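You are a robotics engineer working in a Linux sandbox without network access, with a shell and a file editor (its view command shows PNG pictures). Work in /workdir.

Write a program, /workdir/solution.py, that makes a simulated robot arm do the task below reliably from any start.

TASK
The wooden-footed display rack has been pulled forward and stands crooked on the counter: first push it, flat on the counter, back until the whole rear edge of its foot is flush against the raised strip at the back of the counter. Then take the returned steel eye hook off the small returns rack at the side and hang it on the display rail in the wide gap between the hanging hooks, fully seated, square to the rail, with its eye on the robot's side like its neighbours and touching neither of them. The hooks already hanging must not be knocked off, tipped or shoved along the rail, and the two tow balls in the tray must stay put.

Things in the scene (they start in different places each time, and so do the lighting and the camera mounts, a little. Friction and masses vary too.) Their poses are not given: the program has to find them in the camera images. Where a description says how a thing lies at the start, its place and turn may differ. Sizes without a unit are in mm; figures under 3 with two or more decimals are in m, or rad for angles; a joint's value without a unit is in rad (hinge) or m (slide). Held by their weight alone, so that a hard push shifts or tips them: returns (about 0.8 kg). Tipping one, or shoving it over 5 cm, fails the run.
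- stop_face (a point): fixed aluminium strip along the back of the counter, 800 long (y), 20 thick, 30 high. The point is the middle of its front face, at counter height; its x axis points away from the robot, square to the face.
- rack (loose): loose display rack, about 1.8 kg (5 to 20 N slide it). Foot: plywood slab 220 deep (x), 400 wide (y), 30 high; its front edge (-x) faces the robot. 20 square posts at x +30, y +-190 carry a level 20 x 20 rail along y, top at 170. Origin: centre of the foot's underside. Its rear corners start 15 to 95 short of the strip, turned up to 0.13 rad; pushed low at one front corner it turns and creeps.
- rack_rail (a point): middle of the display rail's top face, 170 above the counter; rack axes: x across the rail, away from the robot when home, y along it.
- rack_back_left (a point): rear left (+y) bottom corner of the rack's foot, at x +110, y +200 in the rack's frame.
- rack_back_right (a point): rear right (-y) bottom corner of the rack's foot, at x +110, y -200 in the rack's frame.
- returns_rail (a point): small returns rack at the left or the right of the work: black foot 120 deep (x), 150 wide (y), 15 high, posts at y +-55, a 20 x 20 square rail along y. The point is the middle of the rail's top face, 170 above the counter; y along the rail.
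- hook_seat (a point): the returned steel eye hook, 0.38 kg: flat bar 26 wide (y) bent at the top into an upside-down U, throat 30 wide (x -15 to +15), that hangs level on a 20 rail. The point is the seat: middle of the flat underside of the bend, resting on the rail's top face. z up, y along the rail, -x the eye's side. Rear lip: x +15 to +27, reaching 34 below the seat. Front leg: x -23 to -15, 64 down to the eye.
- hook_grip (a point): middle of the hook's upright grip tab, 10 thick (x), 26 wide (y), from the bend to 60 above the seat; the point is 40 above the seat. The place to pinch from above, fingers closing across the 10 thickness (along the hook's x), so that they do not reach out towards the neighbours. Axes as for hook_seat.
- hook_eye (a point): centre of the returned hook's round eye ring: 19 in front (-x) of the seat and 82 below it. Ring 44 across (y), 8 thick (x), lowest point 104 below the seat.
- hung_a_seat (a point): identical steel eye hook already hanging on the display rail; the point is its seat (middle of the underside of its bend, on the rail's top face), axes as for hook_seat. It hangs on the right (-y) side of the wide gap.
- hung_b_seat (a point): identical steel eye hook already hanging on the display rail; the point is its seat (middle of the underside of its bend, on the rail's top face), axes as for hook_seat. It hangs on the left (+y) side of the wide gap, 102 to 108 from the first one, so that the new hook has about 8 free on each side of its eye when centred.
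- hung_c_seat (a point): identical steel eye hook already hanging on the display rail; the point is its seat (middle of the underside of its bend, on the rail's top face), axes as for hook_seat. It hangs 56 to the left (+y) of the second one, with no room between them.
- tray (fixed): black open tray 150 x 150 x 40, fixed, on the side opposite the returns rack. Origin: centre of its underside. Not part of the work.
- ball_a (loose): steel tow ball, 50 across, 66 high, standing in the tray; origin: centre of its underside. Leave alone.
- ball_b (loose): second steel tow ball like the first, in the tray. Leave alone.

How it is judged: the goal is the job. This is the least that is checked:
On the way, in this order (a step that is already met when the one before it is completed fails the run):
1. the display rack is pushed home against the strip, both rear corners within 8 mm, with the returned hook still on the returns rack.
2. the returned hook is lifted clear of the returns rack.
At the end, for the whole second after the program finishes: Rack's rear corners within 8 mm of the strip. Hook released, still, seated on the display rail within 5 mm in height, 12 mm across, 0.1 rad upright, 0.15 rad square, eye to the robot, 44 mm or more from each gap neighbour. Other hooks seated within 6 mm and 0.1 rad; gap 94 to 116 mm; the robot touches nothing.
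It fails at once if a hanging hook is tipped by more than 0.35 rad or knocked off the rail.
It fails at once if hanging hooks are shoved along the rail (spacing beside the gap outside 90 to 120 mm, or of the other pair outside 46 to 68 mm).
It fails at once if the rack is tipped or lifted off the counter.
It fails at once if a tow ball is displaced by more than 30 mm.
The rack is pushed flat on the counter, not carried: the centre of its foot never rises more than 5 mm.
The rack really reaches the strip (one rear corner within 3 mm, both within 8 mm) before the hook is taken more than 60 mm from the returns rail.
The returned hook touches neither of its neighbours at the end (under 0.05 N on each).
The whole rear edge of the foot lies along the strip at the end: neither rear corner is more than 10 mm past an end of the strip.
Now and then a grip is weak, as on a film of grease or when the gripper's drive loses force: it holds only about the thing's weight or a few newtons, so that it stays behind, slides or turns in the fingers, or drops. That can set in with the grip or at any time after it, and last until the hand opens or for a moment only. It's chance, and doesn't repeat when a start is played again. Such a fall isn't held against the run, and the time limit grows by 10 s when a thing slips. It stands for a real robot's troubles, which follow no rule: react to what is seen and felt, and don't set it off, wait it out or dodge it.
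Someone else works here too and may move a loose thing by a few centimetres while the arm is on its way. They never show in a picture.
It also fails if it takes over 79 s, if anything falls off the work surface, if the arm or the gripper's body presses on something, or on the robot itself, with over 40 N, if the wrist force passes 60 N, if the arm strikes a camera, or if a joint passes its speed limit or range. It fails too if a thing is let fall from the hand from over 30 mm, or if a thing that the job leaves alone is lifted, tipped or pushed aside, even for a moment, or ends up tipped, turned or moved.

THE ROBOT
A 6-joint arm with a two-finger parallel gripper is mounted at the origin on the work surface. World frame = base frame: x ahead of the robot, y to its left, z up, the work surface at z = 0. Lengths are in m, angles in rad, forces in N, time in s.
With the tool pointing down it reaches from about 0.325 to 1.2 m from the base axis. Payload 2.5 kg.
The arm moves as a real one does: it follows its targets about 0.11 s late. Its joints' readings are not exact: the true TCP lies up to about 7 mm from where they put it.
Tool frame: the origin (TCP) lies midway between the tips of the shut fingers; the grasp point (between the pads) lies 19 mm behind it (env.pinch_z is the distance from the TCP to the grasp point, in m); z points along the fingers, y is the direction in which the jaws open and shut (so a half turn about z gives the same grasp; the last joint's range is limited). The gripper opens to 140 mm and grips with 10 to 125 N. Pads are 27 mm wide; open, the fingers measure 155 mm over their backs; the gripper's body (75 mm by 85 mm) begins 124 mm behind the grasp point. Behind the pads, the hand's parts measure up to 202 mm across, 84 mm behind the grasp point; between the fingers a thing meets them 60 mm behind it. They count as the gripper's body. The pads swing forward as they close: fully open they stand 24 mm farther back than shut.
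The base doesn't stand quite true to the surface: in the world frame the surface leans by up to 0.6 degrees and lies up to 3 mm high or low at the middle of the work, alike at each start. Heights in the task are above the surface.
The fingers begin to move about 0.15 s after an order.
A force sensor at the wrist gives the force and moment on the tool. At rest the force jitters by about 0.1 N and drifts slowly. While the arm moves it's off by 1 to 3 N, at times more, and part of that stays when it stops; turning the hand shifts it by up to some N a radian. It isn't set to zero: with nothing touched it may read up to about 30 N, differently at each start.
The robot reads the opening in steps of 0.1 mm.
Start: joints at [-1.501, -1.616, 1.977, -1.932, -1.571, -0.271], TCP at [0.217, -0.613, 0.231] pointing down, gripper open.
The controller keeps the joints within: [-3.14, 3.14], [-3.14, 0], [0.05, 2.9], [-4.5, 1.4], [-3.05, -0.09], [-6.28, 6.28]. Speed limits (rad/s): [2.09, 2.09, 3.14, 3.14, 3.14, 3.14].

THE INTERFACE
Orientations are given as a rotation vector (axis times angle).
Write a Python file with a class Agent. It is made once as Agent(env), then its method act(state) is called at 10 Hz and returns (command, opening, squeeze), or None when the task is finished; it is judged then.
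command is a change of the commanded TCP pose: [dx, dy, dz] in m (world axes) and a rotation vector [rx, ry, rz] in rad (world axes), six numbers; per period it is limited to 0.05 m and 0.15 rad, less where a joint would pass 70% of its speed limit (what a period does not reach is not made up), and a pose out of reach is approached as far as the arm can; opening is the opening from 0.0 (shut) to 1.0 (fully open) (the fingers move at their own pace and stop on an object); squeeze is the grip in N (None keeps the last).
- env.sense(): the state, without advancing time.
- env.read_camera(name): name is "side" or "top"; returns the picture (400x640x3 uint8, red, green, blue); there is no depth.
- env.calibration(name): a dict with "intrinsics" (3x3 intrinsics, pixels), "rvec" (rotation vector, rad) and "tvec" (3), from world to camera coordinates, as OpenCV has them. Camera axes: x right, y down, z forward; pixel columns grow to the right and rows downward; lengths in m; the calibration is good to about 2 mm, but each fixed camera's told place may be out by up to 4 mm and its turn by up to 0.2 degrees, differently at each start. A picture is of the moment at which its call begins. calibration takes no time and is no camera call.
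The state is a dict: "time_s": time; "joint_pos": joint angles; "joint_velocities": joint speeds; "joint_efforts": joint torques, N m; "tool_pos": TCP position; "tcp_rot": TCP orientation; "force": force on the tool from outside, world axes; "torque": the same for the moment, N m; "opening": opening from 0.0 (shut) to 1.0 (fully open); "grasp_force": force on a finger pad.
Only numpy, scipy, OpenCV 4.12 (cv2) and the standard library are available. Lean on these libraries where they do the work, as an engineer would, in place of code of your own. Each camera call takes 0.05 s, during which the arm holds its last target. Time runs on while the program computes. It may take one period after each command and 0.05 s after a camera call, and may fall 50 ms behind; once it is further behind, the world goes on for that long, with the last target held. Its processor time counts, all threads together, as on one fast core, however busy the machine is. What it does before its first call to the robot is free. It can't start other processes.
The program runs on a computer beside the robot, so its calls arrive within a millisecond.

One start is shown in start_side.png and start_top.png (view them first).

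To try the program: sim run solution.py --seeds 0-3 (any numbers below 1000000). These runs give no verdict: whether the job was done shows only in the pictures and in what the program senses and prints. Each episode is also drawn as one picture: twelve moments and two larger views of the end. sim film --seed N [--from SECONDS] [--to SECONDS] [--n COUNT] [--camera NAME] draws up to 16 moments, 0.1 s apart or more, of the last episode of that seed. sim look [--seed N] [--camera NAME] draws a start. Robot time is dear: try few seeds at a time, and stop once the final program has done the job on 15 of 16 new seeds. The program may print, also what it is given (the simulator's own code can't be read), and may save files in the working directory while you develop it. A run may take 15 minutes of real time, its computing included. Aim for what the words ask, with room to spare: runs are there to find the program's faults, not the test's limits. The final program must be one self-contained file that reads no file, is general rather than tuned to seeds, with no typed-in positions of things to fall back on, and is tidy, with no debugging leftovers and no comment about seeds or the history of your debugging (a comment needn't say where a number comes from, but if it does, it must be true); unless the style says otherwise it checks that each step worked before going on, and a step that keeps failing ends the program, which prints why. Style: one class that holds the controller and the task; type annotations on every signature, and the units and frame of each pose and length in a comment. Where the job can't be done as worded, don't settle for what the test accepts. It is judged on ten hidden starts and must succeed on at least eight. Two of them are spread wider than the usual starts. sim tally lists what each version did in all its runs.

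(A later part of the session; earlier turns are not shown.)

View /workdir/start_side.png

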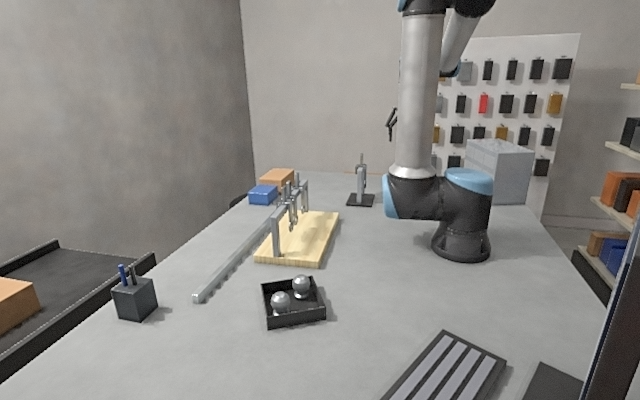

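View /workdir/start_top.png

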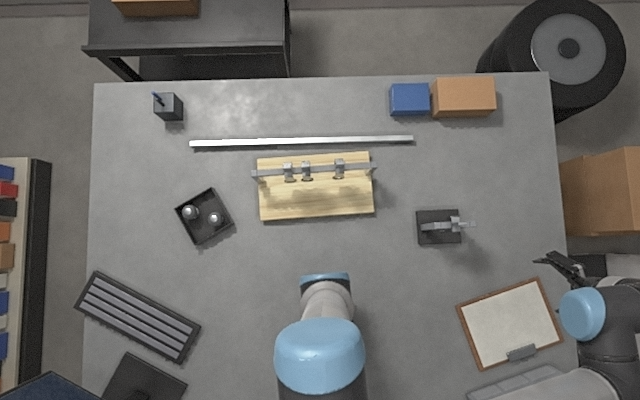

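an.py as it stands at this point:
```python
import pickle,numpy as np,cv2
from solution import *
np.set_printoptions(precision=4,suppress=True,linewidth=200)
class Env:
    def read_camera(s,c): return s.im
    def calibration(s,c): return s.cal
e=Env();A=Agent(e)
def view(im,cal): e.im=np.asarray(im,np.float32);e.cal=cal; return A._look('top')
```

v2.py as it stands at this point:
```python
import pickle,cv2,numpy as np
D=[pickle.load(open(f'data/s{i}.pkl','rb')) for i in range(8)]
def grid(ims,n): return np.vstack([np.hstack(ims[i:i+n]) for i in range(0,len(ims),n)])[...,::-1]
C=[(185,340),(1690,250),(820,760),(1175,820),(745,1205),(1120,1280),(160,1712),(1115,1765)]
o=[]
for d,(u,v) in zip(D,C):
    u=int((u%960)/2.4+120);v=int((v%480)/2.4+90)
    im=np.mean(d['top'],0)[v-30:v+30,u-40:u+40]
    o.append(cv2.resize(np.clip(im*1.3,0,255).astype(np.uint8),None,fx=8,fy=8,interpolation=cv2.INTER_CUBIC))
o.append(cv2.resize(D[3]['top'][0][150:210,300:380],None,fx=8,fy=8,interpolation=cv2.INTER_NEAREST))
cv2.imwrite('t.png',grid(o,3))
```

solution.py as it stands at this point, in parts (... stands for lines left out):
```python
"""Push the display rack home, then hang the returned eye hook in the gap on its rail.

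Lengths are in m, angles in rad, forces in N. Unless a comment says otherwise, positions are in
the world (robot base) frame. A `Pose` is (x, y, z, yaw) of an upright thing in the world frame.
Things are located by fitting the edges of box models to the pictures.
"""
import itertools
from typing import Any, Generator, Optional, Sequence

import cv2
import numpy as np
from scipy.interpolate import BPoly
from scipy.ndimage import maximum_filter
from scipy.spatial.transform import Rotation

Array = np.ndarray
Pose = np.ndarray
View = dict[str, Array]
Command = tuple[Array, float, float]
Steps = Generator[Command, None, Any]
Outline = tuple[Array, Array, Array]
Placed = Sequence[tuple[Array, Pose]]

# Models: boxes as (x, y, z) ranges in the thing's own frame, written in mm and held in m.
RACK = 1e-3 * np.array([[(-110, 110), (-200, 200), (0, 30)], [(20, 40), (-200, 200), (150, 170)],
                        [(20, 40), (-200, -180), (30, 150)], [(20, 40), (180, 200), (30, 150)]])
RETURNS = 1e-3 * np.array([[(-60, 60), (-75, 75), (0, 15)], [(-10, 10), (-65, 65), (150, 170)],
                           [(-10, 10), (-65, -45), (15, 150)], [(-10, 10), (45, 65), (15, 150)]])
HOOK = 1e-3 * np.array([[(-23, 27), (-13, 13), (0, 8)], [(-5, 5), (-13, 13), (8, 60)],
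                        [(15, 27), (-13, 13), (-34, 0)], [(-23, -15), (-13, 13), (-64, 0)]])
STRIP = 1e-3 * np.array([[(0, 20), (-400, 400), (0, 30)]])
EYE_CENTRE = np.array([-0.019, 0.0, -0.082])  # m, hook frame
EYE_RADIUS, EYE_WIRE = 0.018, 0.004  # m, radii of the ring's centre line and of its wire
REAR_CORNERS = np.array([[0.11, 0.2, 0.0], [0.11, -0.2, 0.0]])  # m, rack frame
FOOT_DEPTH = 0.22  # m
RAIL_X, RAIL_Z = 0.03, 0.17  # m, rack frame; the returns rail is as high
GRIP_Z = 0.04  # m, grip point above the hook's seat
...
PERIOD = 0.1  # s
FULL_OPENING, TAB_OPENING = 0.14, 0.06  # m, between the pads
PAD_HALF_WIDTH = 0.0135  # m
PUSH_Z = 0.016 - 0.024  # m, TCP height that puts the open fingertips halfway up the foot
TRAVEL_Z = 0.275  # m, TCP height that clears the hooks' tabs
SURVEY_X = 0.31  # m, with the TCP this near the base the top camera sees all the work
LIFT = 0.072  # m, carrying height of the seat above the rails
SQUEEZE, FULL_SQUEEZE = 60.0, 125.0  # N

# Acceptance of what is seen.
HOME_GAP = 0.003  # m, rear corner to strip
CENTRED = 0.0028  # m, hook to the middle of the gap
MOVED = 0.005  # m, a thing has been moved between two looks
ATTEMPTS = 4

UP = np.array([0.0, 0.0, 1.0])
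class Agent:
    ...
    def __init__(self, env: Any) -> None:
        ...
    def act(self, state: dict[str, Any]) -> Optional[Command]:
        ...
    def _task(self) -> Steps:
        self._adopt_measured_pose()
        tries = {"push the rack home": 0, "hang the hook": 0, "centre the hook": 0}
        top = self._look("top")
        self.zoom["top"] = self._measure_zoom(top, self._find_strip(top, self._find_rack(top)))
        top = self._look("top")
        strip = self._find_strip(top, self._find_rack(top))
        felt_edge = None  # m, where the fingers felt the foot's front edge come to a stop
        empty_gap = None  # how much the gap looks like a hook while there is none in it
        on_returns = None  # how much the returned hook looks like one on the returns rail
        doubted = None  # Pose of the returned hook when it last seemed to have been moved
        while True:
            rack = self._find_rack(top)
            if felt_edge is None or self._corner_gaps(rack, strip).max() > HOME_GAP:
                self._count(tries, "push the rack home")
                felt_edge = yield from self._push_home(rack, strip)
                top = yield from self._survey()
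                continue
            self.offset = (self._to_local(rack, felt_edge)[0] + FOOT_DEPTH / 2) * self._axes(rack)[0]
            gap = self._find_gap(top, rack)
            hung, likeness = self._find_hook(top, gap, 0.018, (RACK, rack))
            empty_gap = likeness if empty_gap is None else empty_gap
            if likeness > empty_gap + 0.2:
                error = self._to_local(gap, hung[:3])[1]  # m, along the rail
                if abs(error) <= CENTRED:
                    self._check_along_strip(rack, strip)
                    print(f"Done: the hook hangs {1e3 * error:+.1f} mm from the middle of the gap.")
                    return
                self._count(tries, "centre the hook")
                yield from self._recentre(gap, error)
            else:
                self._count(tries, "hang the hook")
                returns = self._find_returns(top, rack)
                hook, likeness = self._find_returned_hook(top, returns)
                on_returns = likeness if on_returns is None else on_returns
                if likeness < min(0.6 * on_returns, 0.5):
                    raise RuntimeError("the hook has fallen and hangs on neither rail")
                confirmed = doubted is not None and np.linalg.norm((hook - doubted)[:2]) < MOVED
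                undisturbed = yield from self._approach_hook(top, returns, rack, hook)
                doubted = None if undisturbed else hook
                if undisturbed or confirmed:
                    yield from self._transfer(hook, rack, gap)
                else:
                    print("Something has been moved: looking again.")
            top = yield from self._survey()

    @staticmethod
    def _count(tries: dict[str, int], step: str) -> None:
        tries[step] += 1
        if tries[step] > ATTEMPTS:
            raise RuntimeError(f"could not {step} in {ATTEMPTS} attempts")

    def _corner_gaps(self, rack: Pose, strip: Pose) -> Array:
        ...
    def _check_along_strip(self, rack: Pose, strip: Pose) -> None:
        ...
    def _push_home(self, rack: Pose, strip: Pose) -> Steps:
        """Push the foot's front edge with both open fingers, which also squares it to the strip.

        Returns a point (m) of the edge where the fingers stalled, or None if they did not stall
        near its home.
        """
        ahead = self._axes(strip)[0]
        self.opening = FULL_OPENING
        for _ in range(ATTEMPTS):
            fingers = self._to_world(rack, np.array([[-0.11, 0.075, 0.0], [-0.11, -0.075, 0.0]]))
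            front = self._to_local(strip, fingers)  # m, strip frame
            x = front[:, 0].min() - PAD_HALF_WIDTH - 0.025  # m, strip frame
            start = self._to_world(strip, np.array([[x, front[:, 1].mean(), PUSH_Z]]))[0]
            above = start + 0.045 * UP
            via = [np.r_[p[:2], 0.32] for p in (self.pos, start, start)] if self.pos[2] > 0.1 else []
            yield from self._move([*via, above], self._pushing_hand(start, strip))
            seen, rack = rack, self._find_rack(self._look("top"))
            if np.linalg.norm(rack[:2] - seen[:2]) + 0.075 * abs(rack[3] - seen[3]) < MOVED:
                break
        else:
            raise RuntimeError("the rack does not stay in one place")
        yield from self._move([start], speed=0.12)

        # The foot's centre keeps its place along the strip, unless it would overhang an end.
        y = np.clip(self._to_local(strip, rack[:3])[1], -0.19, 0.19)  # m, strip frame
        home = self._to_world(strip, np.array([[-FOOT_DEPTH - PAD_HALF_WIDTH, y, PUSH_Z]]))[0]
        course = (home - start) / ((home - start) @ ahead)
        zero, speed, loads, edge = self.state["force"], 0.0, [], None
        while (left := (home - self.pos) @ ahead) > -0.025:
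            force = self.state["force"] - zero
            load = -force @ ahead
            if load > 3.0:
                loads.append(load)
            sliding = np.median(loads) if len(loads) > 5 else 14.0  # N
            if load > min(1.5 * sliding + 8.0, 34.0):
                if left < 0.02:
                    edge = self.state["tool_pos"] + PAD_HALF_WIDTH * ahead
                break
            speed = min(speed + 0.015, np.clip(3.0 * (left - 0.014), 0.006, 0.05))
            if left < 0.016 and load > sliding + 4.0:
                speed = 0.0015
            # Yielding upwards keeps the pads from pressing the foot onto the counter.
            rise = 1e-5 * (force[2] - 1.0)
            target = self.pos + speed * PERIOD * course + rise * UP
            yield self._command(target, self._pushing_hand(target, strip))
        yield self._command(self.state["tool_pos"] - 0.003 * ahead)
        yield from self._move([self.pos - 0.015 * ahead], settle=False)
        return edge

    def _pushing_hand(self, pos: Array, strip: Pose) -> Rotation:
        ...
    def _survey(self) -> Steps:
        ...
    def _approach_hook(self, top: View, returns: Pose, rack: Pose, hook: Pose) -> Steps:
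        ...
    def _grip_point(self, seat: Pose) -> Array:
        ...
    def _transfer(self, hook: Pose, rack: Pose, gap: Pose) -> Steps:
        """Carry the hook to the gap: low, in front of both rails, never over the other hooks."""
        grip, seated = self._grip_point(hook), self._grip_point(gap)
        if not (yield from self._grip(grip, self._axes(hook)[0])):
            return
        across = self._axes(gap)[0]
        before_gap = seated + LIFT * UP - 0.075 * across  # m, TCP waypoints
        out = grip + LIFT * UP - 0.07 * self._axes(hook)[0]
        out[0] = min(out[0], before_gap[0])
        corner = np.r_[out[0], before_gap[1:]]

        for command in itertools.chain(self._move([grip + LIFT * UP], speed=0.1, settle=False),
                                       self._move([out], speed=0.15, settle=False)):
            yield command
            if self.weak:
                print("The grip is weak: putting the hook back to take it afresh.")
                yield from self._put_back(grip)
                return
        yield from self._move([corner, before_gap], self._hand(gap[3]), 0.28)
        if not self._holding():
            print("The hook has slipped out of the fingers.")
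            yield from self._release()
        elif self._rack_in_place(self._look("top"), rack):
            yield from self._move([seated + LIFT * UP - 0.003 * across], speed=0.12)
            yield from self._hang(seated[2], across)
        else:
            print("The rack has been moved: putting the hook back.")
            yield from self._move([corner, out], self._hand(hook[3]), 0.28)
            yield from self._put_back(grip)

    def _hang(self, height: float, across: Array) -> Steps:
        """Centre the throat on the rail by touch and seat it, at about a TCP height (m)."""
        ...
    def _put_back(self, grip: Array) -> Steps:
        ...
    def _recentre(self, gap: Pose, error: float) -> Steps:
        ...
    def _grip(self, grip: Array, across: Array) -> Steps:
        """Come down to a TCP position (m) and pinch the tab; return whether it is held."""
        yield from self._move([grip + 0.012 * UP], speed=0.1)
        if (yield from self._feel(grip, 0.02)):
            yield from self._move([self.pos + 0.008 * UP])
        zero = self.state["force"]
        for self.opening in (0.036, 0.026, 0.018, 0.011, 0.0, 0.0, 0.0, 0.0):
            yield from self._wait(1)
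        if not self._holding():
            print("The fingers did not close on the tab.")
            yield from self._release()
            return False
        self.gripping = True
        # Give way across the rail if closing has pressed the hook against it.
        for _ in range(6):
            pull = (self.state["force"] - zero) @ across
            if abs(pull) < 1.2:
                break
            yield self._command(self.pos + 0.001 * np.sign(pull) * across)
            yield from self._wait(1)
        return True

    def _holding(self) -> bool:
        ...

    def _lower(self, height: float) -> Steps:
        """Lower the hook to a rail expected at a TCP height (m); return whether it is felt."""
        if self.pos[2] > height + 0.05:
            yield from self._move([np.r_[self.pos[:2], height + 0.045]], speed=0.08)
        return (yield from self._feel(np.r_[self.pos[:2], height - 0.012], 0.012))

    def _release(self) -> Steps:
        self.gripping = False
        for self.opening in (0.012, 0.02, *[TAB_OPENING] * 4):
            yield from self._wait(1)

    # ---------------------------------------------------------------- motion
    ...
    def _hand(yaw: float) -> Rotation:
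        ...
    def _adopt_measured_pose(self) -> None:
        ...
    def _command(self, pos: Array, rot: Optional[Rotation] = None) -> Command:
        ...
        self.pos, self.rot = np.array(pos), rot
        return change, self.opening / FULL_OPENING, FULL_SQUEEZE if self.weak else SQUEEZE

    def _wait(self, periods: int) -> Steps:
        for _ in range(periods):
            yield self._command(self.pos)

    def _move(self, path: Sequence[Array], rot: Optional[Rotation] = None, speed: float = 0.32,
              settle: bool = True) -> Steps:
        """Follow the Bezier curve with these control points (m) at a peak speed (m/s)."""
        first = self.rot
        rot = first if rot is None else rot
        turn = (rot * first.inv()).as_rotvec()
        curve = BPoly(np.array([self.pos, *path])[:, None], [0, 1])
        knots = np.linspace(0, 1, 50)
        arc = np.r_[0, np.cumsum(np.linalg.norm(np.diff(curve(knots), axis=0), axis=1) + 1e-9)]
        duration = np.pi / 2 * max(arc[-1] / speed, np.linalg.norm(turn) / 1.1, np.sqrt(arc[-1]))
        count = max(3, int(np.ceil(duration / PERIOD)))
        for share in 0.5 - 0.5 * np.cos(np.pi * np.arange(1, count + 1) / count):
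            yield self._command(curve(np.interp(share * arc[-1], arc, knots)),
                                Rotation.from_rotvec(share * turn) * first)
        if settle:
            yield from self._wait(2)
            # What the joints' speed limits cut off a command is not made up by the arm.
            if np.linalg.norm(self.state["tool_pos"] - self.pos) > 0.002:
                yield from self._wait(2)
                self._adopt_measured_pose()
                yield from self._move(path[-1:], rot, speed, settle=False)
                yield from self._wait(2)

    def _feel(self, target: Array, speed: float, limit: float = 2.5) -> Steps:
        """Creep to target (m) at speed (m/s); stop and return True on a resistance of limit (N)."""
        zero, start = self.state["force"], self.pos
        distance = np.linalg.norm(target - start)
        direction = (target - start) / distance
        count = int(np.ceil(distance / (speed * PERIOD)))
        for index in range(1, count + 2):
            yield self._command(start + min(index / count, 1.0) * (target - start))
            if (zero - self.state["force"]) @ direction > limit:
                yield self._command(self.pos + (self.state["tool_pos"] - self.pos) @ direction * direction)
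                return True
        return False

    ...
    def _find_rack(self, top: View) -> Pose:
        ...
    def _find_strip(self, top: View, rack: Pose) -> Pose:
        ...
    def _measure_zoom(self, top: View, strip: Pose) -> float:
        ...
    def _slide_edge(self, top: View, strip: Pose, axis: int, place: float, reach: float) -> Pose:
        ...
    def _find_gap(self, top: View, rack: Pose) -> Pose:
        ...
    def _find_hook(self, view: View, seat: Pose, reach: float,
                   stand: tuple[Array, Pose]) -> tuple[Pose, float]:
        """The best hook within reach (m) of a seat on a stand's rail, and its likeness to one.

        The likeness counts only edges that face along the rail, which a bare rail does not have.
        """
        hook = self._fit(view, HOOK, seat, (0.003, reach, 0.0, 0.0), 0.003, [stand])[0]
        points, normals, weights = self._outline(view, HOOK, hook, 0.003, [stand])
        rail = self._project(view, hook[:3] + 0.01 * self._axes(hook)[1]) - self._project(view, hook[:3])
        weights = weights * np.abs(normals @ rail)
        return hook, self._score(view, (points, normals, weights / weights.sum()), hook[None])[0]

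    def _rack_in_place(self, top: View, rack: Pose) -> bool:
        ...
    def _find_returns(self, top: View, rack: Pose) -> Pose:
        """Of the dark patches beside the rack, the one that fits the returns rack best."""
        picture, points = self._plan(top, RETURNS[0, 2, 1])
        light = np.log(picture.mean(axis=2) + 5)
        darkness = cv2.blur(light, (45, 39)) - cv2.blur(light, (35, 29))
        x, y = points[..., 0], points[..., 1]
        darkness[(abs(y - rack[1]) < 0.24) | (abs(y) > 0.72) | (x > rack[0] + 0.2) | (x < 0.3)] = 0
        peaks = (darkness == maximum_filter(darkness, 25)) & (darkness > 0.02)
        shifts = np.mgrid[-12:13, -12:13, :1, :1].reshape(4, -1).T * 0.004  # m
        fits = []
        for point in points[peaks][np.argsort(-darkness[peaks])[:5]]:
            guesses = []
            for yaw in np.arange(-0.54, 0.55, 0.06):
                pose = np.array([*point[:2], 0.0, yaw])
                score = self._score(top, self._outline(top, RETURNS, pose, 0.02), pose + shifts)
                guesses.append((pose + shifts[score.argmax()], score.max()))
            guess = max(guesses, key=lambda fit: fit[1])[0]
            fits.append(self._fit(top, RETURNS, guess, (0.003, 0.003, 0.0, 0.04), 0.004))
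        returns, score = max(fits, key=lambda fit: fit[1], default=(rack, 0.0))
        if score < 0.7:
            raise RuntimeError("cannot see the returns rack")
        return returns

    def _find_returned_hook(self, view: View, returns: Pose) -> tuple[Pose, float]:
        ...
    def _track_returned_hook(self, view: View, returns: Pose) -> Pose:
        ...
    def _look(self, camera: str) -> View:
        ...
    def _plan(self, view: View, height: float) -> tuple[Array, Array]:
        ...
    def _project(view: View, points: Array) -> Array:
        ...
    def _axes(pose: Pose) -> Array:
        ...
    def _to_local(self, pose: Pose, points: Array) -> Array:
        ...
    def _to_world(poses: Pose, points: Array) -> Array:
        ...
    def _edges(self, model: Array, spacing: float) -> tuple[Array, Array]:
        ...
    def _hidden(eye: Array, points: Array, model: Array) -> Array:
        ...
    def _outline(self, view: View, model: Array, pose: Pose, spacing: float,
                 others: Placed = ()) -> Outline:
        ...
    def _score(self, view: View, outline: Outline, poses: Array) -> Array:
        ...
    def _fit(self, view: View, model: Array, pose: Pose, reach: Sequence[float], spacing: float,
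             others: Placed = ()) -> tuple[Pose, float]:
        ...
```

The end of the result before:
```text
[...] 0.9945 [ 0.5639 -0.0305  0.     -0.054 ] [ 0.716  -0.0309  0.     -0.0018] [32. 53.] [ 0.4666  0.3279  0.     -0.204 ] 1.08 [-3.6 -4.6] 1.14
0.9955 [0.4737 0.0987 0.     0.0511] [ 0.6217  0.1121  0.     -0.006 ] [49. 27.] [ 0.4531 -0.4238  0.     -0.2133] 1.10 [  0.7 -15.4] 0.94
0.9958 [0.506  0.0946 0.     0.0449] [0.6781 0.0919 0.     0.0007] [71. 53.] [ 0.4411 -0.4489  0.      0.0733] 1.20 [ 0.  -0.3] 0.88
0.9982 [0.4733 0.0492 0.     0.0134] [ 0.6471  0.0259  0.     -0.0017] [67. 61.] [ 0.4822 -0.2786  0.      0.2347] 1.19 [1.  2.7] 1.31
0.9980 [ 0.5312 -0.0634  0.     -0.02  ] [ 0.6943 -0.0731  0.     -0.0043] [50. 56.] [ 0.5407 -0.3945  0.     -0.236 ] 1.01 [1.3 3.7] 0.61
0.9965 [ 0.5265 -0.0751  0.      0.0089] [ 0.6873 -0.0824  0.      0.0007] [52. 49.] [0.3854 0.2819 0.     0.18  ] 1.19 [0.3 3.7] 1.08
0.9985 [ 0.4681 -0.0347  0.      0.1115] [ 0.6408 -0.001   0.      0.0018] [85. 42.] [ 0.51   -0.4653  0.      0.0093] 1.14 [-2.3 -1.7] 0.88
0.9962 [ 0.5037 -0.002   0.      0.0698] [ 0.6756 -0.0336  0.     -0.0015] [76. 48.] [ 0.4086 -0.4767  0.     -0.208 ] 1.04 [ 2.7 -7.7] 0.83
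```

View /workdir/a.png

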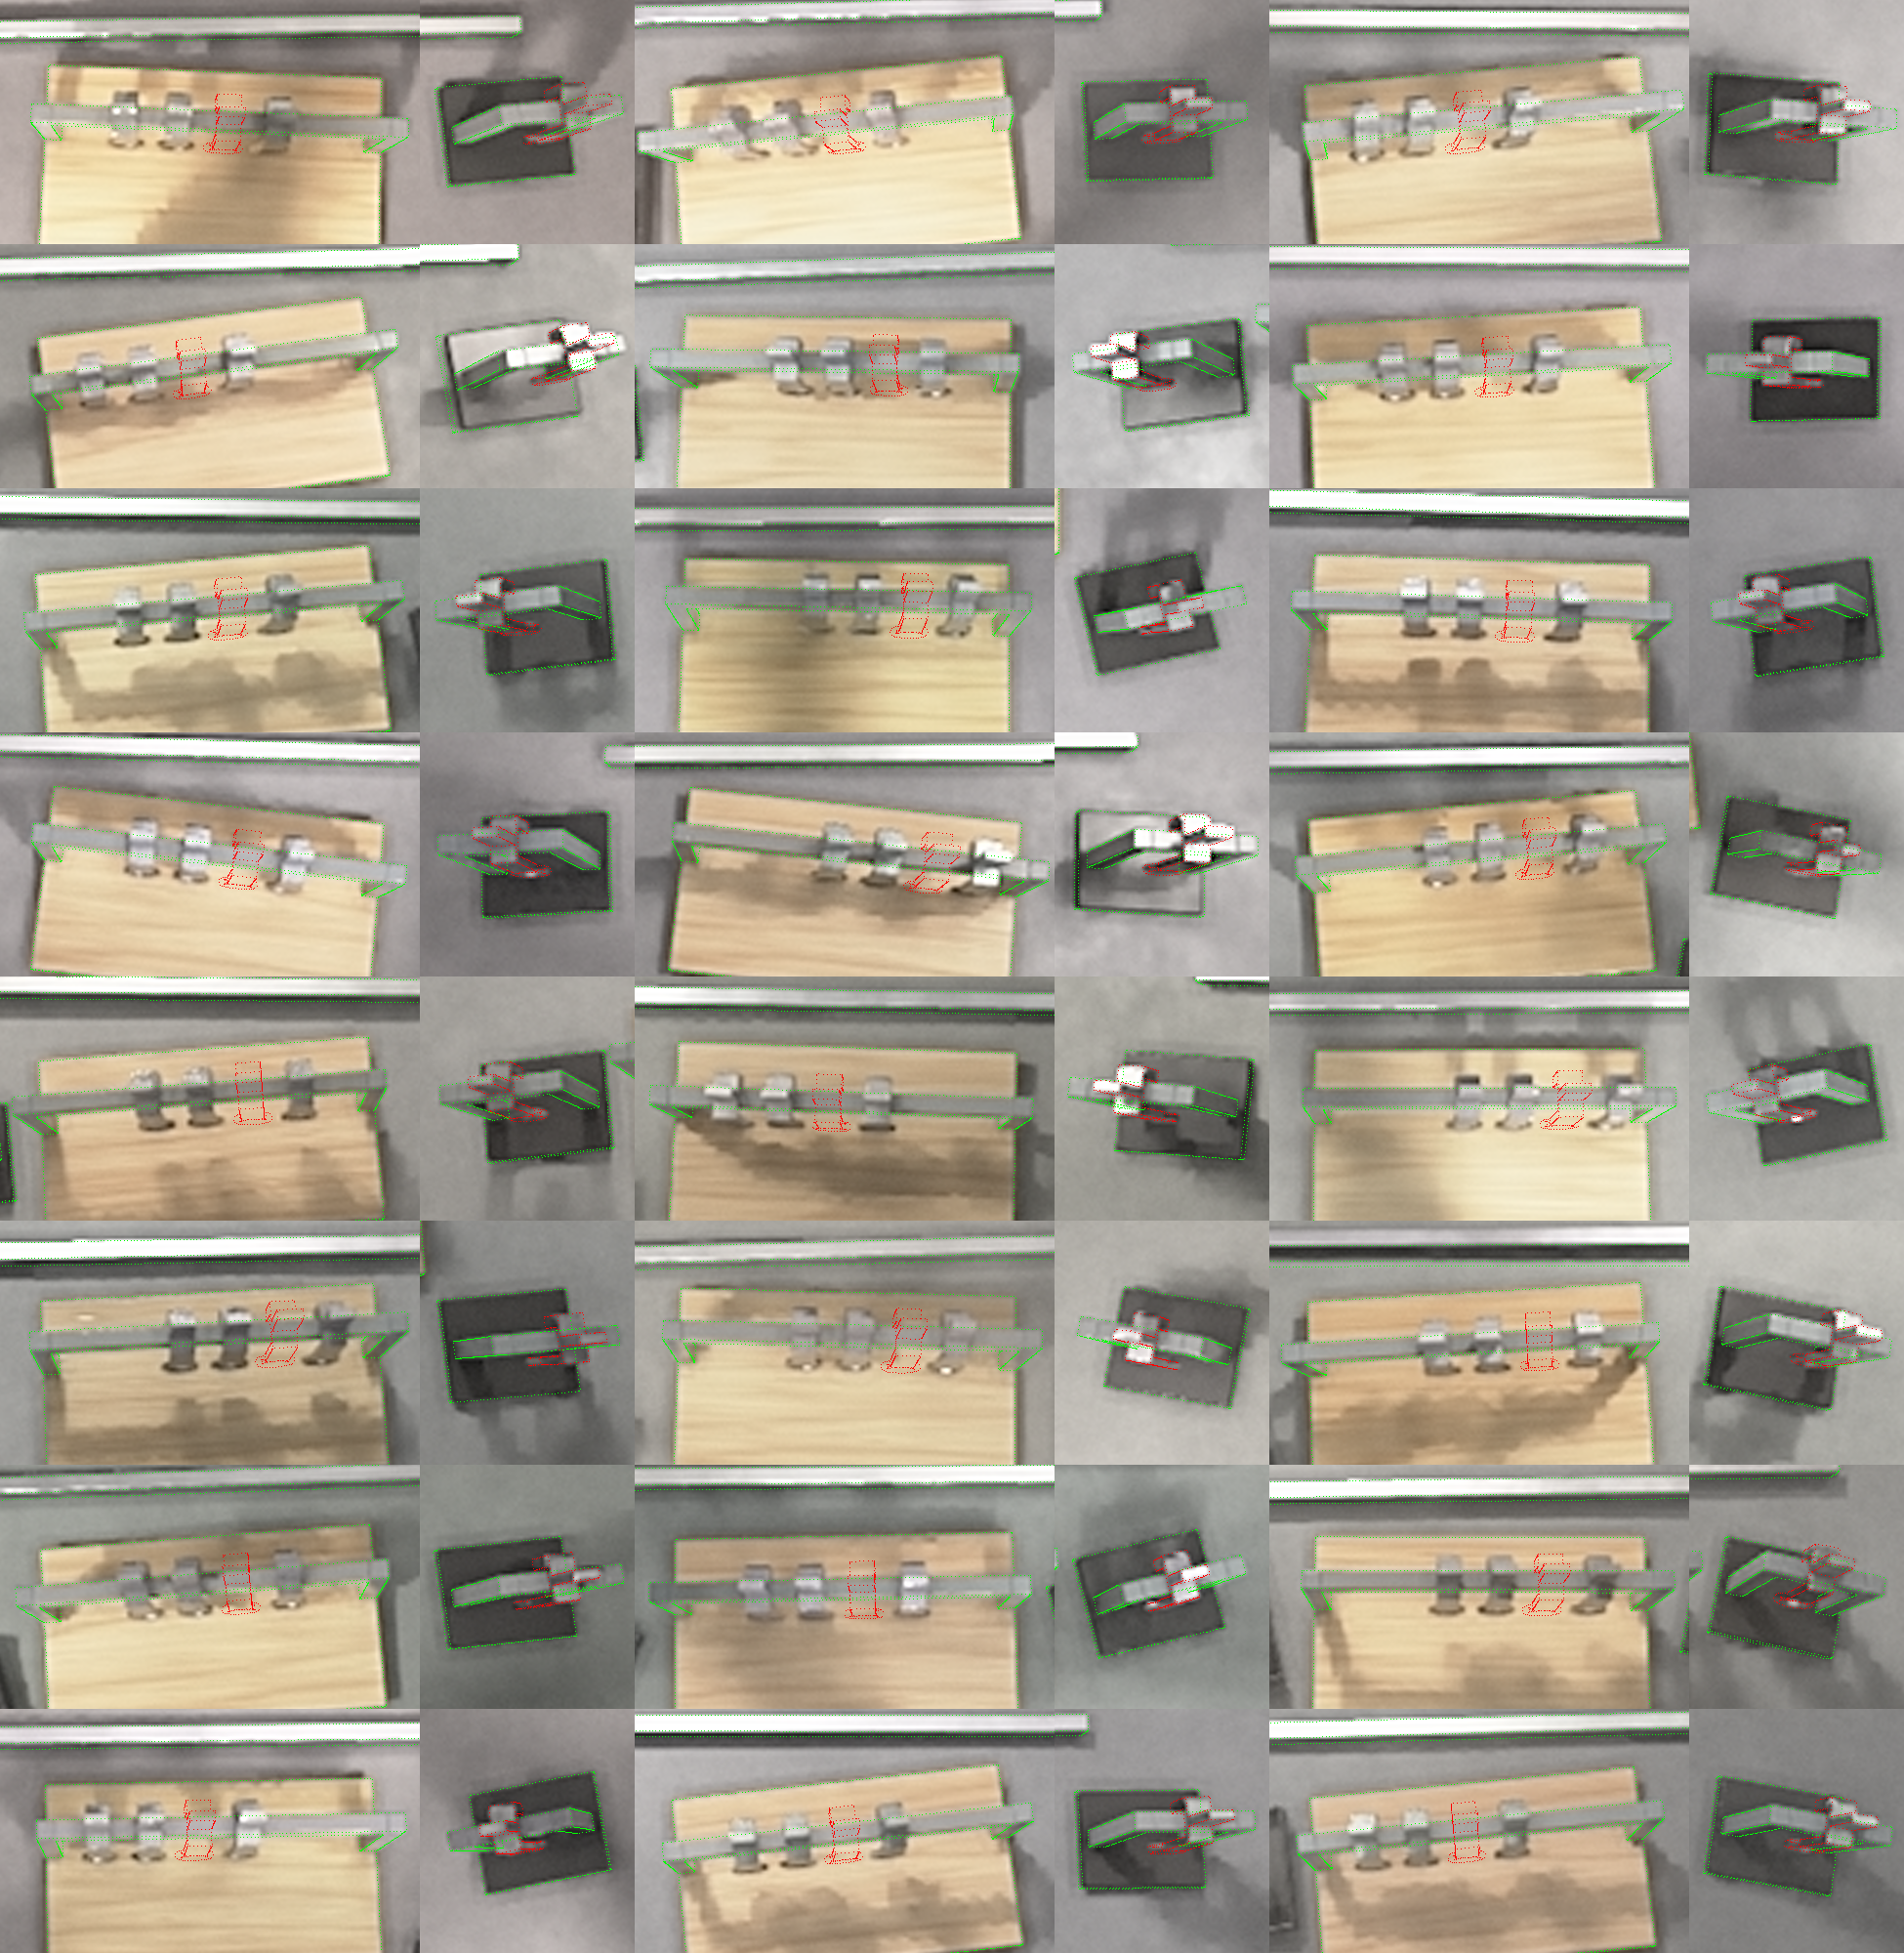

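```bash
cd /workdir; python3 - <<'E'
s=open('solution.py').read()
def rep(a,b):
    global s
    assert s.count(a)==1,a
    s=s.replace(a,b)
def between(a,b,new):
    global s
    i=s.index(a); j=s.index(b,i); s=s[:i]+new+s[j:]
rep('"""Of the dark patches beside the rack, the one that fits the returns rack best."""','"""The best fit among the patches beside the rack that are dark or, in glare, just busy."""')
between("        x, y = points[..., 0]","            guesses = []",'''        detail = cv2.blur(np.abs(cv2.Laplacian(cv2.GaussianBlur(light, (0, 0), 1.0), -1)), (45, 35))
        x, y = points[..., 0], points[..., 1]
        beside = (abs(y - rack[1]) > 0.26) & (abs(y) < 0.7) & (x < rack[0] + 0.1) & (x > 0.3)
        patches = []
        for cue in (darkness * beside, detail * beside):
            peaks = (cue == maximum_filter(cue, 25)) & (cue > 0)
            patches.extend(points[peaks][np.argsort(-cue[peaks])[:4]])
        shifts = np.mgrid[-12:13, -12:13, :1, :1].reshape(4, -1).T * 0.004  # m
        fits = []
        for point in patches:
''')
open('solution.py','w').write(s)
E
cat > a6.py <<'E'
from an import *
import glob,time,solution,inspect
src=open('solution.py').read(); ags=[]
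for cue in('(darkness * beside,)','(detail * beside,)'):
    g={}; exec(src.replace('(darkness * beside, detail * beside)',cue),g); ags.append(g['Agent'](e))
D=[pickle.load(open(f,'rb')) for f in sorted(glob.glob('data/q_*'))]+[(d['top'],d['top_cal']) for d in [pickle.load(open(f'data/s{i}.pkl','rb')) for i in range(8)]]
for ims,c in D:
    v=view(np.mean(ims,0),c); r=A._find_rack(v); t0=time.process_time(); t=A._find_returns(v,r); dt=time.process_time()-t0; o=[]
    for a in ags:
        try:o.append('%.0f'%(1e3*np.linalg.norm((a._find_returns(v,r)-t)[:2])))
        except RuntimeError:o.append('X')
    print(o,'%.2f %.2fs'%(A._fit(v,RETURNS,t,(0,0,0,0),.004)[1],dt),end='; ')
E
OMP_NUM_THREADS=1 python3 a6.py; echo
# faults: (1) stale rack estimate, false hook shift, rack "moved" during carry, 6 mm placing error
cat > f1.py <<'E'
_B2=Agent
class Agent(_B2):
    n=0;m=0
    def _push_home(s,rack,strip):
        return (yield from super()._push_home(rack+[0,.025,0,0],strip))
    def _rack_in_place(s,t,r):
        s.n+=1; ok=super()._rack_in_place(t,r); return ok and s.n!=2
    def _transfer(s,h,r,g):
        yield from super()._transfer(h,r,g+[0,.005,0,0])
E
# (2) start far nearer the base, and grip 5 mm off across the rail
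cat > f2.py <<'E'
_B2=Agent
class Agent(_B2):
    def _transfer(s,h,r,g):
        yield from super()._transfer(h+[.007,0,0,0],r,g)
E
cat solution.py devtail.py f1.py > dev1.py; sim run dev1.py --seeds 18-18
sed 's/PAD_HALF_WIDTH - 0.025/PAD_HALF_WIDTH - 0.075/' solution.py | cat - devtail.py f2.py > dev2.py; sim run dev2.py --seeds 2-2
```

```text
['0', '0'] 1.26 0.85s; ['0', '0'] 1.27 0.80s; ['0', '0'] 1.19 0.89s; ['0', '0'] 1.04 0.84s; ['0', '0'] 1.15 0.80s; ['0', '0'] 1.06 0.83s; ['0', '0'] 1.10 0.78s; ['0', '0'] 1.20 0.85s; ['0', '0'] 1.40 0.83s; ['0', '0'] 1.19 0.81s; ['0', '0'] 1.49 0.83s; ['1', '0'] 1.20 0.81s; ['0', '0'] 1.01 0.80s; ['0', '0'] 1.22 0.85s; ['0', '0'] 1.14 0.81s; ['0', '0'] 1.31 0.83s; ['0', '0'] 1.19 0.79s; ['0', '0'] 1.15 0.85s; ['0', '0'] 1.16 0.91s; ['10', '0'] 1.22 0.82s; ['0', '0'] 1.21 0.78s; ['0', '0'] 1.01 0.82s; ['0', '0'] 1.10 0.79s; ['0', '0'] 1.20 0.76s; ['0', '0'] 1.15 0.84s; ['0', '0'] 1.07 0.81s; ['0', '0'] 1.15 0.85s; ['0', '0'] 1.20 0.85s; ['0', '0'] 1.15 0.88s; ['4', '0'] 0.98 0.82s; ['0', '0'] 1.23 0.81s; ['0', '0'] 1.14 0.88s; 
seed 18: ran (67.73 s, 3.12 s of it while the program computed)
  peaks (forces smoothed over 0.04 s; joint_speed as a share of its limit): {'wrist_N': 27.67, 'joint_speed': 0.57}
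  printed:
      pre-push rack [ 0.4676 -0.0173  0.      0.0385]
      pre-push rack [ 0.4679 -0.0173  0.      0.0385]
    t13.9 rack [ 0.5334 -0.018   0.     -0.0001] gaps [ 0.1 -0.1] dx 0.0
      gap [ 0.5633 -0.0538  0.17   -0.0001] [ 6.9 21.9] 0.15
      ret [0.3593 0.3007 0.17   0.0693] [-2.6 -3.7] 0.99
      ret [0.3574 0.3082 0.17   0.052 ] [-1.3 -1.7] 1.19
      ret [0.3581 0.309  0.17   0.0667] [-2.  -2.4] 1.08
     grip dF [0.8 0.2 1.5] 8.4 59
    The rack has been moved: putting the hook back.
     touch in _put_back [ 0.   0.  12.1]
    t36.6 rack [ 0.5333 -0.0173  0.      0.002 ] gaps [ 0.6 -0.5] dx 2.4
      gap [ 0.5634 -0.0536  0.17    0.002 ] [-3.  21.9] 0.12
      ret [0.3593 0.301  0.17   0.072 ] [-0.7 -3.7] 0.88
      ret [0.3582 0.3089 0.17   0.068 ] [-3.3 -0. ] 1.10
      ret [0.3582 0.3086 0.17   0.068 ] [-3.3  0.3] 1.07
     grip dF [-0.2  0.2  1.6] 8.4 60
     touch in _hang [-7.6 -0.   0. ]
     touch in _hang [ 0.   0.  11.6]
    t57.1 rack [ 0.5334 -0.0183  0.      0.    ] gaps [ 0.1 -0.2] dx 2.4
      gap [ 0.5634 -0.0537  0.17    0.    ] [1.3 5.3] 0.66
     grip dF [-0.5  0.1  2.2] 8.3 59
     touch in _recentre [ 0.  0. 12.]
    t66.2 rack [ 0.5334 -0.0183  0.     -0.0001] gaps [ 0.1 -0.1] dx 2.3
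      gap [ 0.5633 -0.0536  0.17   -0.0001] [2.7 1.3] 0.75
    Done: the hook hangs +1.3 mm from the middle of the gap.
    key 3511_12938 zoom 0.9940 peaks {'': 0, '_push_home': 28, '_survey': 3, '_approach_hook': 2, '_grip': 3, '_transfer': 5, '_put_back': 11, '_hang': 6, '_recentre': 15}
seed 18 drawn, picture: /workdir/pics/film_54_18.png
1 run
seed 2: ran (36.81 s, 1.81 s of it while the program computed)
  peaks (forces smoothed over 0.04 s; joint_speed as a share of its limit): {'wrist_N': 34.92, 'joint_speed': 0.31}
  printed:
      pre-push rack [ 0.4557 -0.0703  0.     -0.0809]
    t13.1 rack [ 0.5213 -0.0654  0.      0.0018] gaps [-0.8 -1.8] dx 0.0
      gap [ 0.5514 -0.1276  0.17    0.0018] [ 3. 19.] 0.29
      ret [ 0.5202 -0.4817  0.17   -0.1533] [ 2.3 -0.4] 0.66
      ret [ 0.5205 -0.4818  0.17   -0.1573] [ 1.7 -0.7] 0.67
      ret [ 0.5199 -0.4817  0.17   -0.1533] [ 2.4 -0.7] 0.70
     grip dF [ 0.9 -0.   0.5] 8.3 59
     touch in _hang [-7.5 -0.   0. ]
     touch in _hang [ 0.   0.  12.3]
    t35.3 rack [ 0.5212 -0.0654  0.      0.0024] gaps [-0.6 -1.9] dx -3.8
      gap [ 0.5514 -0.1279  0.17    0.0024] [ 0.7 -2. ] 0.63
    Done: the hook hangs -2.0 mm from the middle of the gap.
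    key 3418_12929 zoom 0.9990 peaks {'': 0, '_push_home': 36, '_survey': 2, '_approach_hook': 2, '_grip': 5, '_transfer': 5, '_hang': 13}
seed 2 drawn, picture: /workdir/pics/film_55_2.png
1 run
```

```bash
cd /workdir; python3 - <<'E'
import pickle,glob,numpy as np
o=[]
for f in glob.glob('data/r_*'):
    log,_=pickle.load(open(f,'rb')); F=np.array([-(l[1]['force']-log[0][1]['force'])[0] for l in log if l[0]=='_push_home']); F=F[F>5]; o.append((round(np.median(F),1),round(F[:8].max(),1)))
print(sorted((float(a),float(b)) for a,b in o))
s=open('solution.py').read()
def rep(a,b):
    global s
    assert s.count(a)==1,a
    s=s.replace(a,b)
def between(a,b,new):
    global s
    i=s.index(a); j=s.index(b,i); s=s[:i]+new+s[j:]
between("            if load > min(1.5","            # Yielding",'''            near = left < 0.018  # the strip may be met from here on
            if load > min(1.5 * sliding + 8.0 if near else np.inf, JAM_FORCE):
                edge = self.state["tool_pos"] + PAD_HALF_WIDTH * ahead if near else None
                break
            speed = min(speed + 0.015, np.clip(3.0 * (left - 0.014), 0.006, 0.05))  # m/s
            if near and load > sliding + 4.0:
                speed = 0.0015
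''')
rep("FULL_SQUEEZE = 60.0, 125.0  # N\n","FULL_SQUEEZE = 60.0, 125.0  # N\nJAM_FORCE = 35.0  # N, the hardest push on the rack\n")
between("        if self.pos[2] > height + 0.05:","    def _release",'''        if not self._holding():
            return False
        if self.pos[2] > height + 0.05:
            yield from self._move([np.r_[self.pos[:2], height + 0.045]], speed=0.08)
        below = np.r_[self.pos[:2], height - 0.012]  # m
        touched = yield from self._feel(below, 0.012)
        if touched and self.weak and self._holding() and self.pos[2] > height + 0.01:
            # A slip unloads the hand just as the rail does, so feel for the rail once more.
            yield from self._move([self.pos + 0.002 * UP])
            touched = yield from self._feel(below, 0.012)
        return touched

''')
rep('''        for self.opening in (0.036, 0.026, 0.018, 0.011, 0.0, 0.0, 0.0, 0.0):
            yield from self._wait(1)
''','''        yield from self._work_fingers((0.036, 0.026, 0.018, 0.011, 0.0), 3)
''')
rep('''        for self.opening in (0.012, 0.02, *[TAB_OPENING] * 4):
            yield from self._wait(1)
''','''        yield from self._work_fingers((0.012, 0.02, TAB_OPENING), 3)
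''')
rep('''    def _move(self''','''    def _work_fingers(self, openings: Sequence[float], periods: int) -> Steps:
        """Order one opening (m) a period, which keeps the fingers slow, then wait for them."""
        for opening in openings:
            self.opening = opening
            yield self._command(self.pos)
        yield from self._wait(periods)

    def _move(self''')
between('''        self._adopt_measured_pose()
        tries''',"        while True:",'''        self._adopt_measured_pose()
        tries: Counter[str] = Counter()
        top = self._look("top")
        self.zoom["top"] = self._measure_zoom(top, self._find_strip(top, self._find_rack(top)))
        top = self._look("top")
        strip = self._find_strip(top, self._find_rack(top))
        felt_edge = None  # m, where the fingers felt the foot's front edge come to a stop
        empty_gap = None  # how much the gap looks like a hook while there is none in it
        on_returns = None  # how much the returned hook looks like one on the returns rail
        doubted = None  # Pose of the returned hook when it last seemed to have been moved
''')
rep("tries: dict[str, int]","tries: Counter[str]")
rep("import itertools\n","import itertools\nfrom collections import Counter\n")
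rep('''                yield self._command(self.pos + (self.state["tool_pos"] - self.pos) @ direction * direction)
''','''                overshoot = (self.pos - self.state["tool_pos"]) @ direction  # m
                yield self._command(self.pos - overshoot * direction)
''')
rep('''        rail = self._project(view, hook[:3] + 0.01 * self._axes(hook)[1]) - self._project(view, hook[:3])
        weights = weights * np.abs(normals @ rail)
''','''        left, right = self._project(view, self._to_world(hook, np.outer((1, -1), (0, 0.01, 0))))
        weights = weights * np.abs(normals @ (left - right))
''')
rep('''            above = start + 0.045 * UP
            via = [np.r_[p[:2], 0.32] for p in (self.pos, start, start)] if self.pos[2] > 0.1 else []
''','''            above = start + 0.045 * UP  # m, fingertips just higher than the foot
            via = [np.r_[p[:2], 0.32] for p in (self.pos, start, start) if self.pos[2] > 0.1]  # m
''')
rep('''        return (yield''','''        return (yield''') if False else None
rep('''Things are located by fitting the edges of box models to the pictures.
''','''Things are located by fitting the edges of box models to the pictures. Each step of the task is a
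generator that yields one command per control period.
''')
rep('''View = dict[str, Array]
Command = tuple[Array, float, float]
Steps = Generator[Command, None, Any]
Outline = tuple[Array, Array, Array]
Placed = Sequence[tuple[Array, Pose]]''','''View = dict[str, Array]  # see Agent._look
Command = tuple[Array, float, float]  # TCP pose change (m, rad; world axes), opening, squeeze (N)
Steps = Generator[Command, None, Any]
Outline = tuple[Array, Array, Array]  # see Agent._outline
Placed = Sequence[tuple[Array, Pose]]  # models and where they stand''')
open('solution.py','w').write(s)
E
awk 'length>100{print FILENAME": "FNR": "length}' solution.py; sed -n 55,330p solution.py
```

```text
[(5.6, 8.1), (6.4, 7.1), (6.5, 11.5), (6.8, 7.8), (7.0, 7.8), (7.8, 12.9), (7.8, 15.8), (8.1, 12.1), (8.2, 10.1), (8.2, 13.0), (8.4, 11.8), (8.8, 9.7), (8.8, 10.4), (8.8, 10.8), (9.5, 12.3), (9.7, 14.2), (10.2, 12.8), (10.3, 13.8), (10.9, 14.7)]
solution.py: 107: 101
solution.py: 213: 101
solution.py: 409: 101
solution.py: 439: 101
solution.py: 516: 101
solution.py: 571: 101
solution.py: 598: 103
MOVED = 0.005  # m, a thing has been moved between two looks
ATTEMPTS = 4

UP = np.array([0.0, 0.0, 1.0])


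class Agent:
    """Looks, does the next step that is still undone, and looks again until the job is done."""

    def __init__(self, env: Any) -> None:
        cv2.setNumThreads(1)
        self.env = env
        self.state: dict[str, Any] = {}
        self.pos = np.zeros(3)  # m, commanded TCP position
        self.rot = Rotation.identity()  # commanded TCP orientation, world frame
        self.opening = FULL_OPENING  # m, commanded
        self.gripping = False  # the hook has been pinched and not yet let go
        self.weak = False  # this grip has lost force
        self.offset = np.zeros(3)  # m, from where the top camera sees a thing to where it is felt
        self.zoom = {"top": 1.0, "side": 1.0}  # corrections of the cameras' focal lengths
        self.edge_cache: dict[tuple[int, float], tuple[Array, Array]] = {}
        self.steps = self._task()

    def act(self, state: dict[str, Any]) -> Optional[Command]:
        self.state = state
        self.weak = self.gripping and (self.weak or state["grasp_force"] < 0.7 * SQUEEZE)
        try:
            return next(self.steps, None)
        except RuntimeError as error:
            print(f"Stopped: {error}")
            return None

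    # ------------------------------------------------------------------ task

    def _task(self) -> Steps:
        self._adopt_measured_pose()
        tries: Counter[str] = Counter()
        top = self._look("top")
        self.zoom["top"] = self._measure_zoom(top, self._find_strip(top, self._find_rack(top)))
        top = self._look("top")
        strip = self._find_strip(top, self._find_rack(top))
        felt_edge = None  # m, where the fingers felt the foot's front edge come to a stop
        empty_gap = None  # how much the gap looks like a hook while there is none in it
        on_returns = None  # how much the returned hook looks like one on the returns rail
        doubted = None  # Pose of the returned hook when it last seemed to have been moved
        while True:
            rack = self._find_rack(top)
            if felt_edge is None or self._corner_gaps(rack, strip).max() > HOME_GAP:
                self._count(tries, "push the rack home")
                felt_edge = yield from self._push_home(rack, strip)
                top = yield from self._survey()
                continue
            self.offset = (self._to_local(rack, felt_edge)[0] + FOOT_DEPTH / 2) * self._axes(rack)[0]
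            gap = self._find_gap(top, rack)
            hung, likeness = self._find_hook(top, gap, 0.018, (RACK, rack))
            empty_gap = likeness if empty_gap is None else empty_gap
            if likeness > empty_gap + 0.2:
                error = self._to_local(gap, hung[:3])[1]  # m, along the rail
                if abs(error) <= CENTRED:
                    self._check_along_strip(rack, strip)
                    print(f"Done: the hook hangs {1e3 * error:+.1f} mm from the middle of the gap.")
                    return
                self._count(tries, "centre the hook")
                yield from self._recentre(gap, error)
            else:
                self._count(tries, "hang the hook")
                returns = self._find_returns(top, rack)
                hook, likeness = self._find_returned_hook(top, returns)
                on_returns = likeness if on_returns is None else on_returns
                if likeness < min(0.6 * on_returns, 0.5):
                    raise RuntimeError("the hook has fallen and hangs on neither rail")
                confirmed = doubted is not None and np.linalg.norm((hook - doubted)[:2]) < MOVED
                undisturbed = yield from self._approach_hook(top, returns, rack, hook)
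                doubted = None if undisturbed else hook
                if undisturbed or confirmed:
                    yield from self._transfer(hook, rack, gap)
                else:
                    print("Something has been moved: looking again.")
            top = yield from self._survey()

    @staticmethod
    def _count(tries: Counter[str], step: str) -> None:
        tries[step] += 1
        if tries[step] > ATTEMPTS:
            raise RuntimeError(f"could not {step} in {ATTEMPTS} attempts")

    def _corner_gaps(self, rack: Pose, strip: Pose) -> Array:
        """Distances (m) of the foot's left and right rear corners from the strip's face."""
        return -self._to_local(strip, self._to_world(rack, REAR_CORNERS))[:, 0]

    def _check_along_strip(self, rack: Pose, strip: Pose) -> None:
        along = self._to_local(strip, self._to_world(rack, REAR_CORNERS))[:, 1]  # m, strip frame
        if np.abs(along).max() > STRIP[0, 1, 1] + 0.005:
            raise RuntimeError("the hook is hung, but the rack sticks out past the strip's end")

    def _push_home(self, rack: Pose, strip: Pose) -> Steps:
        """Push the foot's front edge with both open fingers, which also squares it to the strip.

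        Returns a point (m) of the edge where the fingers stalled, or None if they did not stall
        near its home.
        """
        ahead = self._axes(strip)[0]
        self.opening = FULL_OPENING
        for _ in range(ATTEMPTS):
            fingers = self._to_world(rack, np.array([[-0.11, 0.075, 0.0], [-0.11, -0.075, 0.0]]))
            front = self._to_local(strip, fingers)  # m, strip frame
            x = front[:, 0].min() - PAD_HALF_WIDTH - 0.025  # m, strip frame
            start = self._to_world(strip, np.array([[x, front[:, 1].mean(), PUSH_Z]]))[0]
            above = start + 0.045 * UP  # m, fingertips just higher than the foot
            via = [np.r_[p[:2], 0.32] for p in (self.pos, start, start) if self.pos[2] > 0.1]  # m
            yield from self._move([*via, above], self._pushing_hand(start, strip))
            seen, rack = rack, self._find_rack(self._look("top"))
            if np.linalg.norm(rack[:2] - seen[:2]) + 0.075 * abs(rack[3] - seen[3]) < MOVED:
                break
        else:
            raise RuntimeError("the rack does not stay in one place")
        yield from self._move([start], speed=0.12)

        # The foot's centre keeps its place along the strip, unless it would overhang an end.
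        y = np.clip(self._to_local(strip, rack[:3])[1], -0.19, 0.19)  # m, strip frame
        home = self._to_world(strip, np.array([[-FOOT_DEPTH - PAD_HALF_WIDTH, y, PUSH_Z]]))[0]
        course = (home - start) / ((home - start) @ ahead)
        zero, speed, loads, edge = self.state["force"], 0.0, [], None
        while (left := (home - self.pos) @ ahead) > -0.025:
            force = self.state["force"] - zero
            load = -force @ ahead
            if load > 3.0:
                loads.append(load)
            sliding = np.median(loads) if len(loads) > 5 else 14.0  # N
            near = left < 0.018  # the strip may be met from here on
            if load > min(1.5 * sliding + 8.0 if near else np.inf, JAM_FORCE):
                edge = self.state["tool_pos"] + PAD_HALF_WIDTH * ahead if near else None
                break
            speed = min(speed + 0.015, np.clip(3.0 * (left - 0.014), 0.006, 0.05))  # m/s
            if near and load > sliding + 4.0:
                speed = 0.0015
            # Yielding upwards keeps the pads from pressing the foot onto the counter.
            rise = 1e-5 * (force[2] - 1.0)
            target = self.pos + speed * PERIOD * course + rise * UP
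            yield self._command(target, self._pushing_hand(target, strip))
        yield self._command(self.state["tool_pos"] - 0.003 * ahead)
        yield from self._move([self.pos - 0.015 * ahead], settle=False)
        return edge

    def _pushing_hand(self, pos: Array, strip: Pose) -> Rotation:
        """Jaws along the strip; at a TCP position (m) near the base the wrist leans outwards."""
        lean = np.clip((0.3 - np.hypot(*pos[:2])) / 0.36, 0.0, 0.2)
        return Rotation.from_rotvec(lean * self._axes(strip)[1]) * self._hand(strip[3] + np.pi / 2)

    def _survey(self) -> Steps:
        """Raise the hand, draw it back out of the top camera's way and return that view."""
        if self.pos[2] > 0.1:
            yield from self._move([np.r_[self.pos[:2], TRAVEL_Z]], speed=0.15, settle=False)
        yield from self._move([np.array([SURVEY_X, self.pos[1], TRAVEL_Z])])
        return self._look("top")

    def _approach_hook(self, top: View, returns: Pose, rack: Pose, hook: Pose) -> Steps:
        """Hover over the returned hook; return whether it and the rack are still in place."""
        # On the robot's left the arm hides the returns rack from above, but the side camera is near.
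        left = returns[1] > 0
        before = self._track_returned_hook(self._look("side") if left else top, returns)
        self.opening = TAB_OPENING
        yield from self._move([np.r_[self._grip_point(hook)[:2], TRAVEL_Z]], self._hand(hook[3]))
        top = self._look("top")
        after = self._track_returned_hook(self._look("side") if left else top, returns)
        return np.linalg.norm((after - before)[:2]) < MOVED and self._rack_in_place(top, rack)

    def _grip_point(self, seat: Pose) -> Array:
        """The TCP position (m) that holds the tab of a hook seated at this pose."""
        return seat[:3] + self.offset + (GRIP_Z - self.env.pinch_z) * UP

    def _transfer(self, hook: Pose, rack: Pose, gap: Pose) -> Steps:
        """Carry the hook to the gap: low, in front of both rails, never over the other hooks."""
        grip, seated = self._grip_point(hook), self._grip_point(gap)
        if not (yield from self._grip(grip, self._axes(hook)[0])):
            return
        across = self._axes(gap)[0]
        before_gap = seated + LIFT * UP - 0.075 * across  # m, TCP waypoints
        out = grip + LIFT * UP - 0.07 * self._axes(hook)[0]
        out[0] = min(out[0], before_gap[0])
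        corner = np.r_[out[0], before_gap[1:]]

        for command in itertools.chain(self._move([grip + LIFT * UP], speed=0.1, settle=False),
                                       self._move([out], speed=0.15, settle=False)):
            yield command
            if self.weak:
                print("The grip is weak: putting the hook back to take it afresh.")
                yield from self._put_back(grip)
                return
        yield from self._move([corner, before_gap], self._hand(gap[3]), 0.28)
        if not self._holding():
            print("The hook has slipped out of the fingers.")
            yield from self._release()
        elif self._rack_in_place(self._look("top"), rack):
            yield from self._move([seated + LIFT * UP - 0.003 * across], speed=0.12)
            yield from self._hang(seated[2], across)
        else:
            print("The rack has been moved: putting the hook back.")
            yield from self._move([corner, out], self._hand(hook[3]), 0.28)
            yield from self._put_back(grip)

    def _hang(self, height: float, across: Array) -> Steps:
        """Centre the throat on the rail by touch and seat it, at about a TCP height (m)."""
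        for _ in range(2):
            # With the front leg against the rail, the throat is half its play off centre.
            touched = yield from self._feel(self.pos + 0.015 * across, 0.008, 1.5)
            yield from self._move([self.pos - (0.005 if touched else 0.012) * across], settle=False)
            touched = yield from self._lower(height)
            # A hook that has slid in the fingers is seated early; any other has landed on its lip.
            if self.weak or (touched and self.pos[2] < height + 0.02):
                yield from self._release()
                return
            yield from self._move([np.r_[self.pos[:2], height + LIFT]], speed=0.1)
        raise RuntimeError("the hook does not go onto the rail")

    def _put_back(self, grip: Array) -> Steps:
        """Set the hook down where it was taken, at this TCP position (m)."""
        if self._holding():
            yield from self._move([np.r_[grip[:2], self.pos[2]]], speed=0.15)
            yield from self._lower(grip[2])
        yield from self._release()

    def _recentre(self, gap: Pose, error: float) -> Steps:
        """Take the hook that hangs error (m) along the rail from the gap's middle and shift it."""
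        across, along, _ = self._axes(gap)
        grip = self._grip_point(gap) + error * along
        self.opening = TAB_OPENING
        yield from self._move([np.r_[grip[:2], TRAVEL_Z]], self._hand(gap[3]))
        if (yield from self._grip(grip, across)):
            yield from self._move([self.pos + 0.004 * UP], settle=False)
            yield from self._move([self.pos - error * along], speed=0.03)
            yield from self._lower(grip[2])
            yield from self._release()

    def _grip(self, grip: Array, across: Array) -> Steps:
        """Come down to a TCP position (m) and pinch the tab; return whether it is held."""
        yield from self._move([grip + 0.012 * UP], speed=0.1)
        if (yield from self._feel(grip, 0.02)):
            yield from self._move([self.pos + 0.008 * UP])
        zero = self.state["force"]
        yield from self._work_fingers((0.036, 0.026, 0.018, 0.011, 0.0), 3)
        if not self._holding():
            print("The fingers did not close on the tab.")
            yield from self._release()
            return False
        self.gripping = True
        # Give way across the rail if closing has pressed the hook against it.
        for _ in range(6):
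            pull = (self.state["force"] - zero) @ across
            if abs(pull) < 1.2:
                break
            yield self._command(self.pos + 0.001 * np.sign(pull) * across)
            yield from self._wait(1)
        return True

    def _holding(self) -> bool:
        return 0.004 < self.state["opening"] * FULL_OPENING < 0.014

    def _lower(self, height: float) -> Steps:
        """Lower the hook to a rail expected at a TCP height (m); return whether it is felt."""
        if not self._holding():
            return False
        if self.pos[2] > height + 0.05:
            yield from self._move([np.r_[self.pos[:2], height + 0.045]], speed=0.08)
        below = np.r_[self.pos[:2], height - 0.012]  # m
        touched = yield from self._feel(below, 0.012)
        if touched and self.weak and self._holding() and self.pos[2] > height + 0.01:
            # A slip unloads the hand just as the rail does, so feel for the rail once more.
            yield from self._move([self.pos + 0.002 * UP])
            touched = yield from self._feel(below, 0.012)
        return touched

    def _release(self) -> Steps:
        self.gripping = False
        yield from self._work_fingers((0.012, 0.02, TAB_OPENING), 3)
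```

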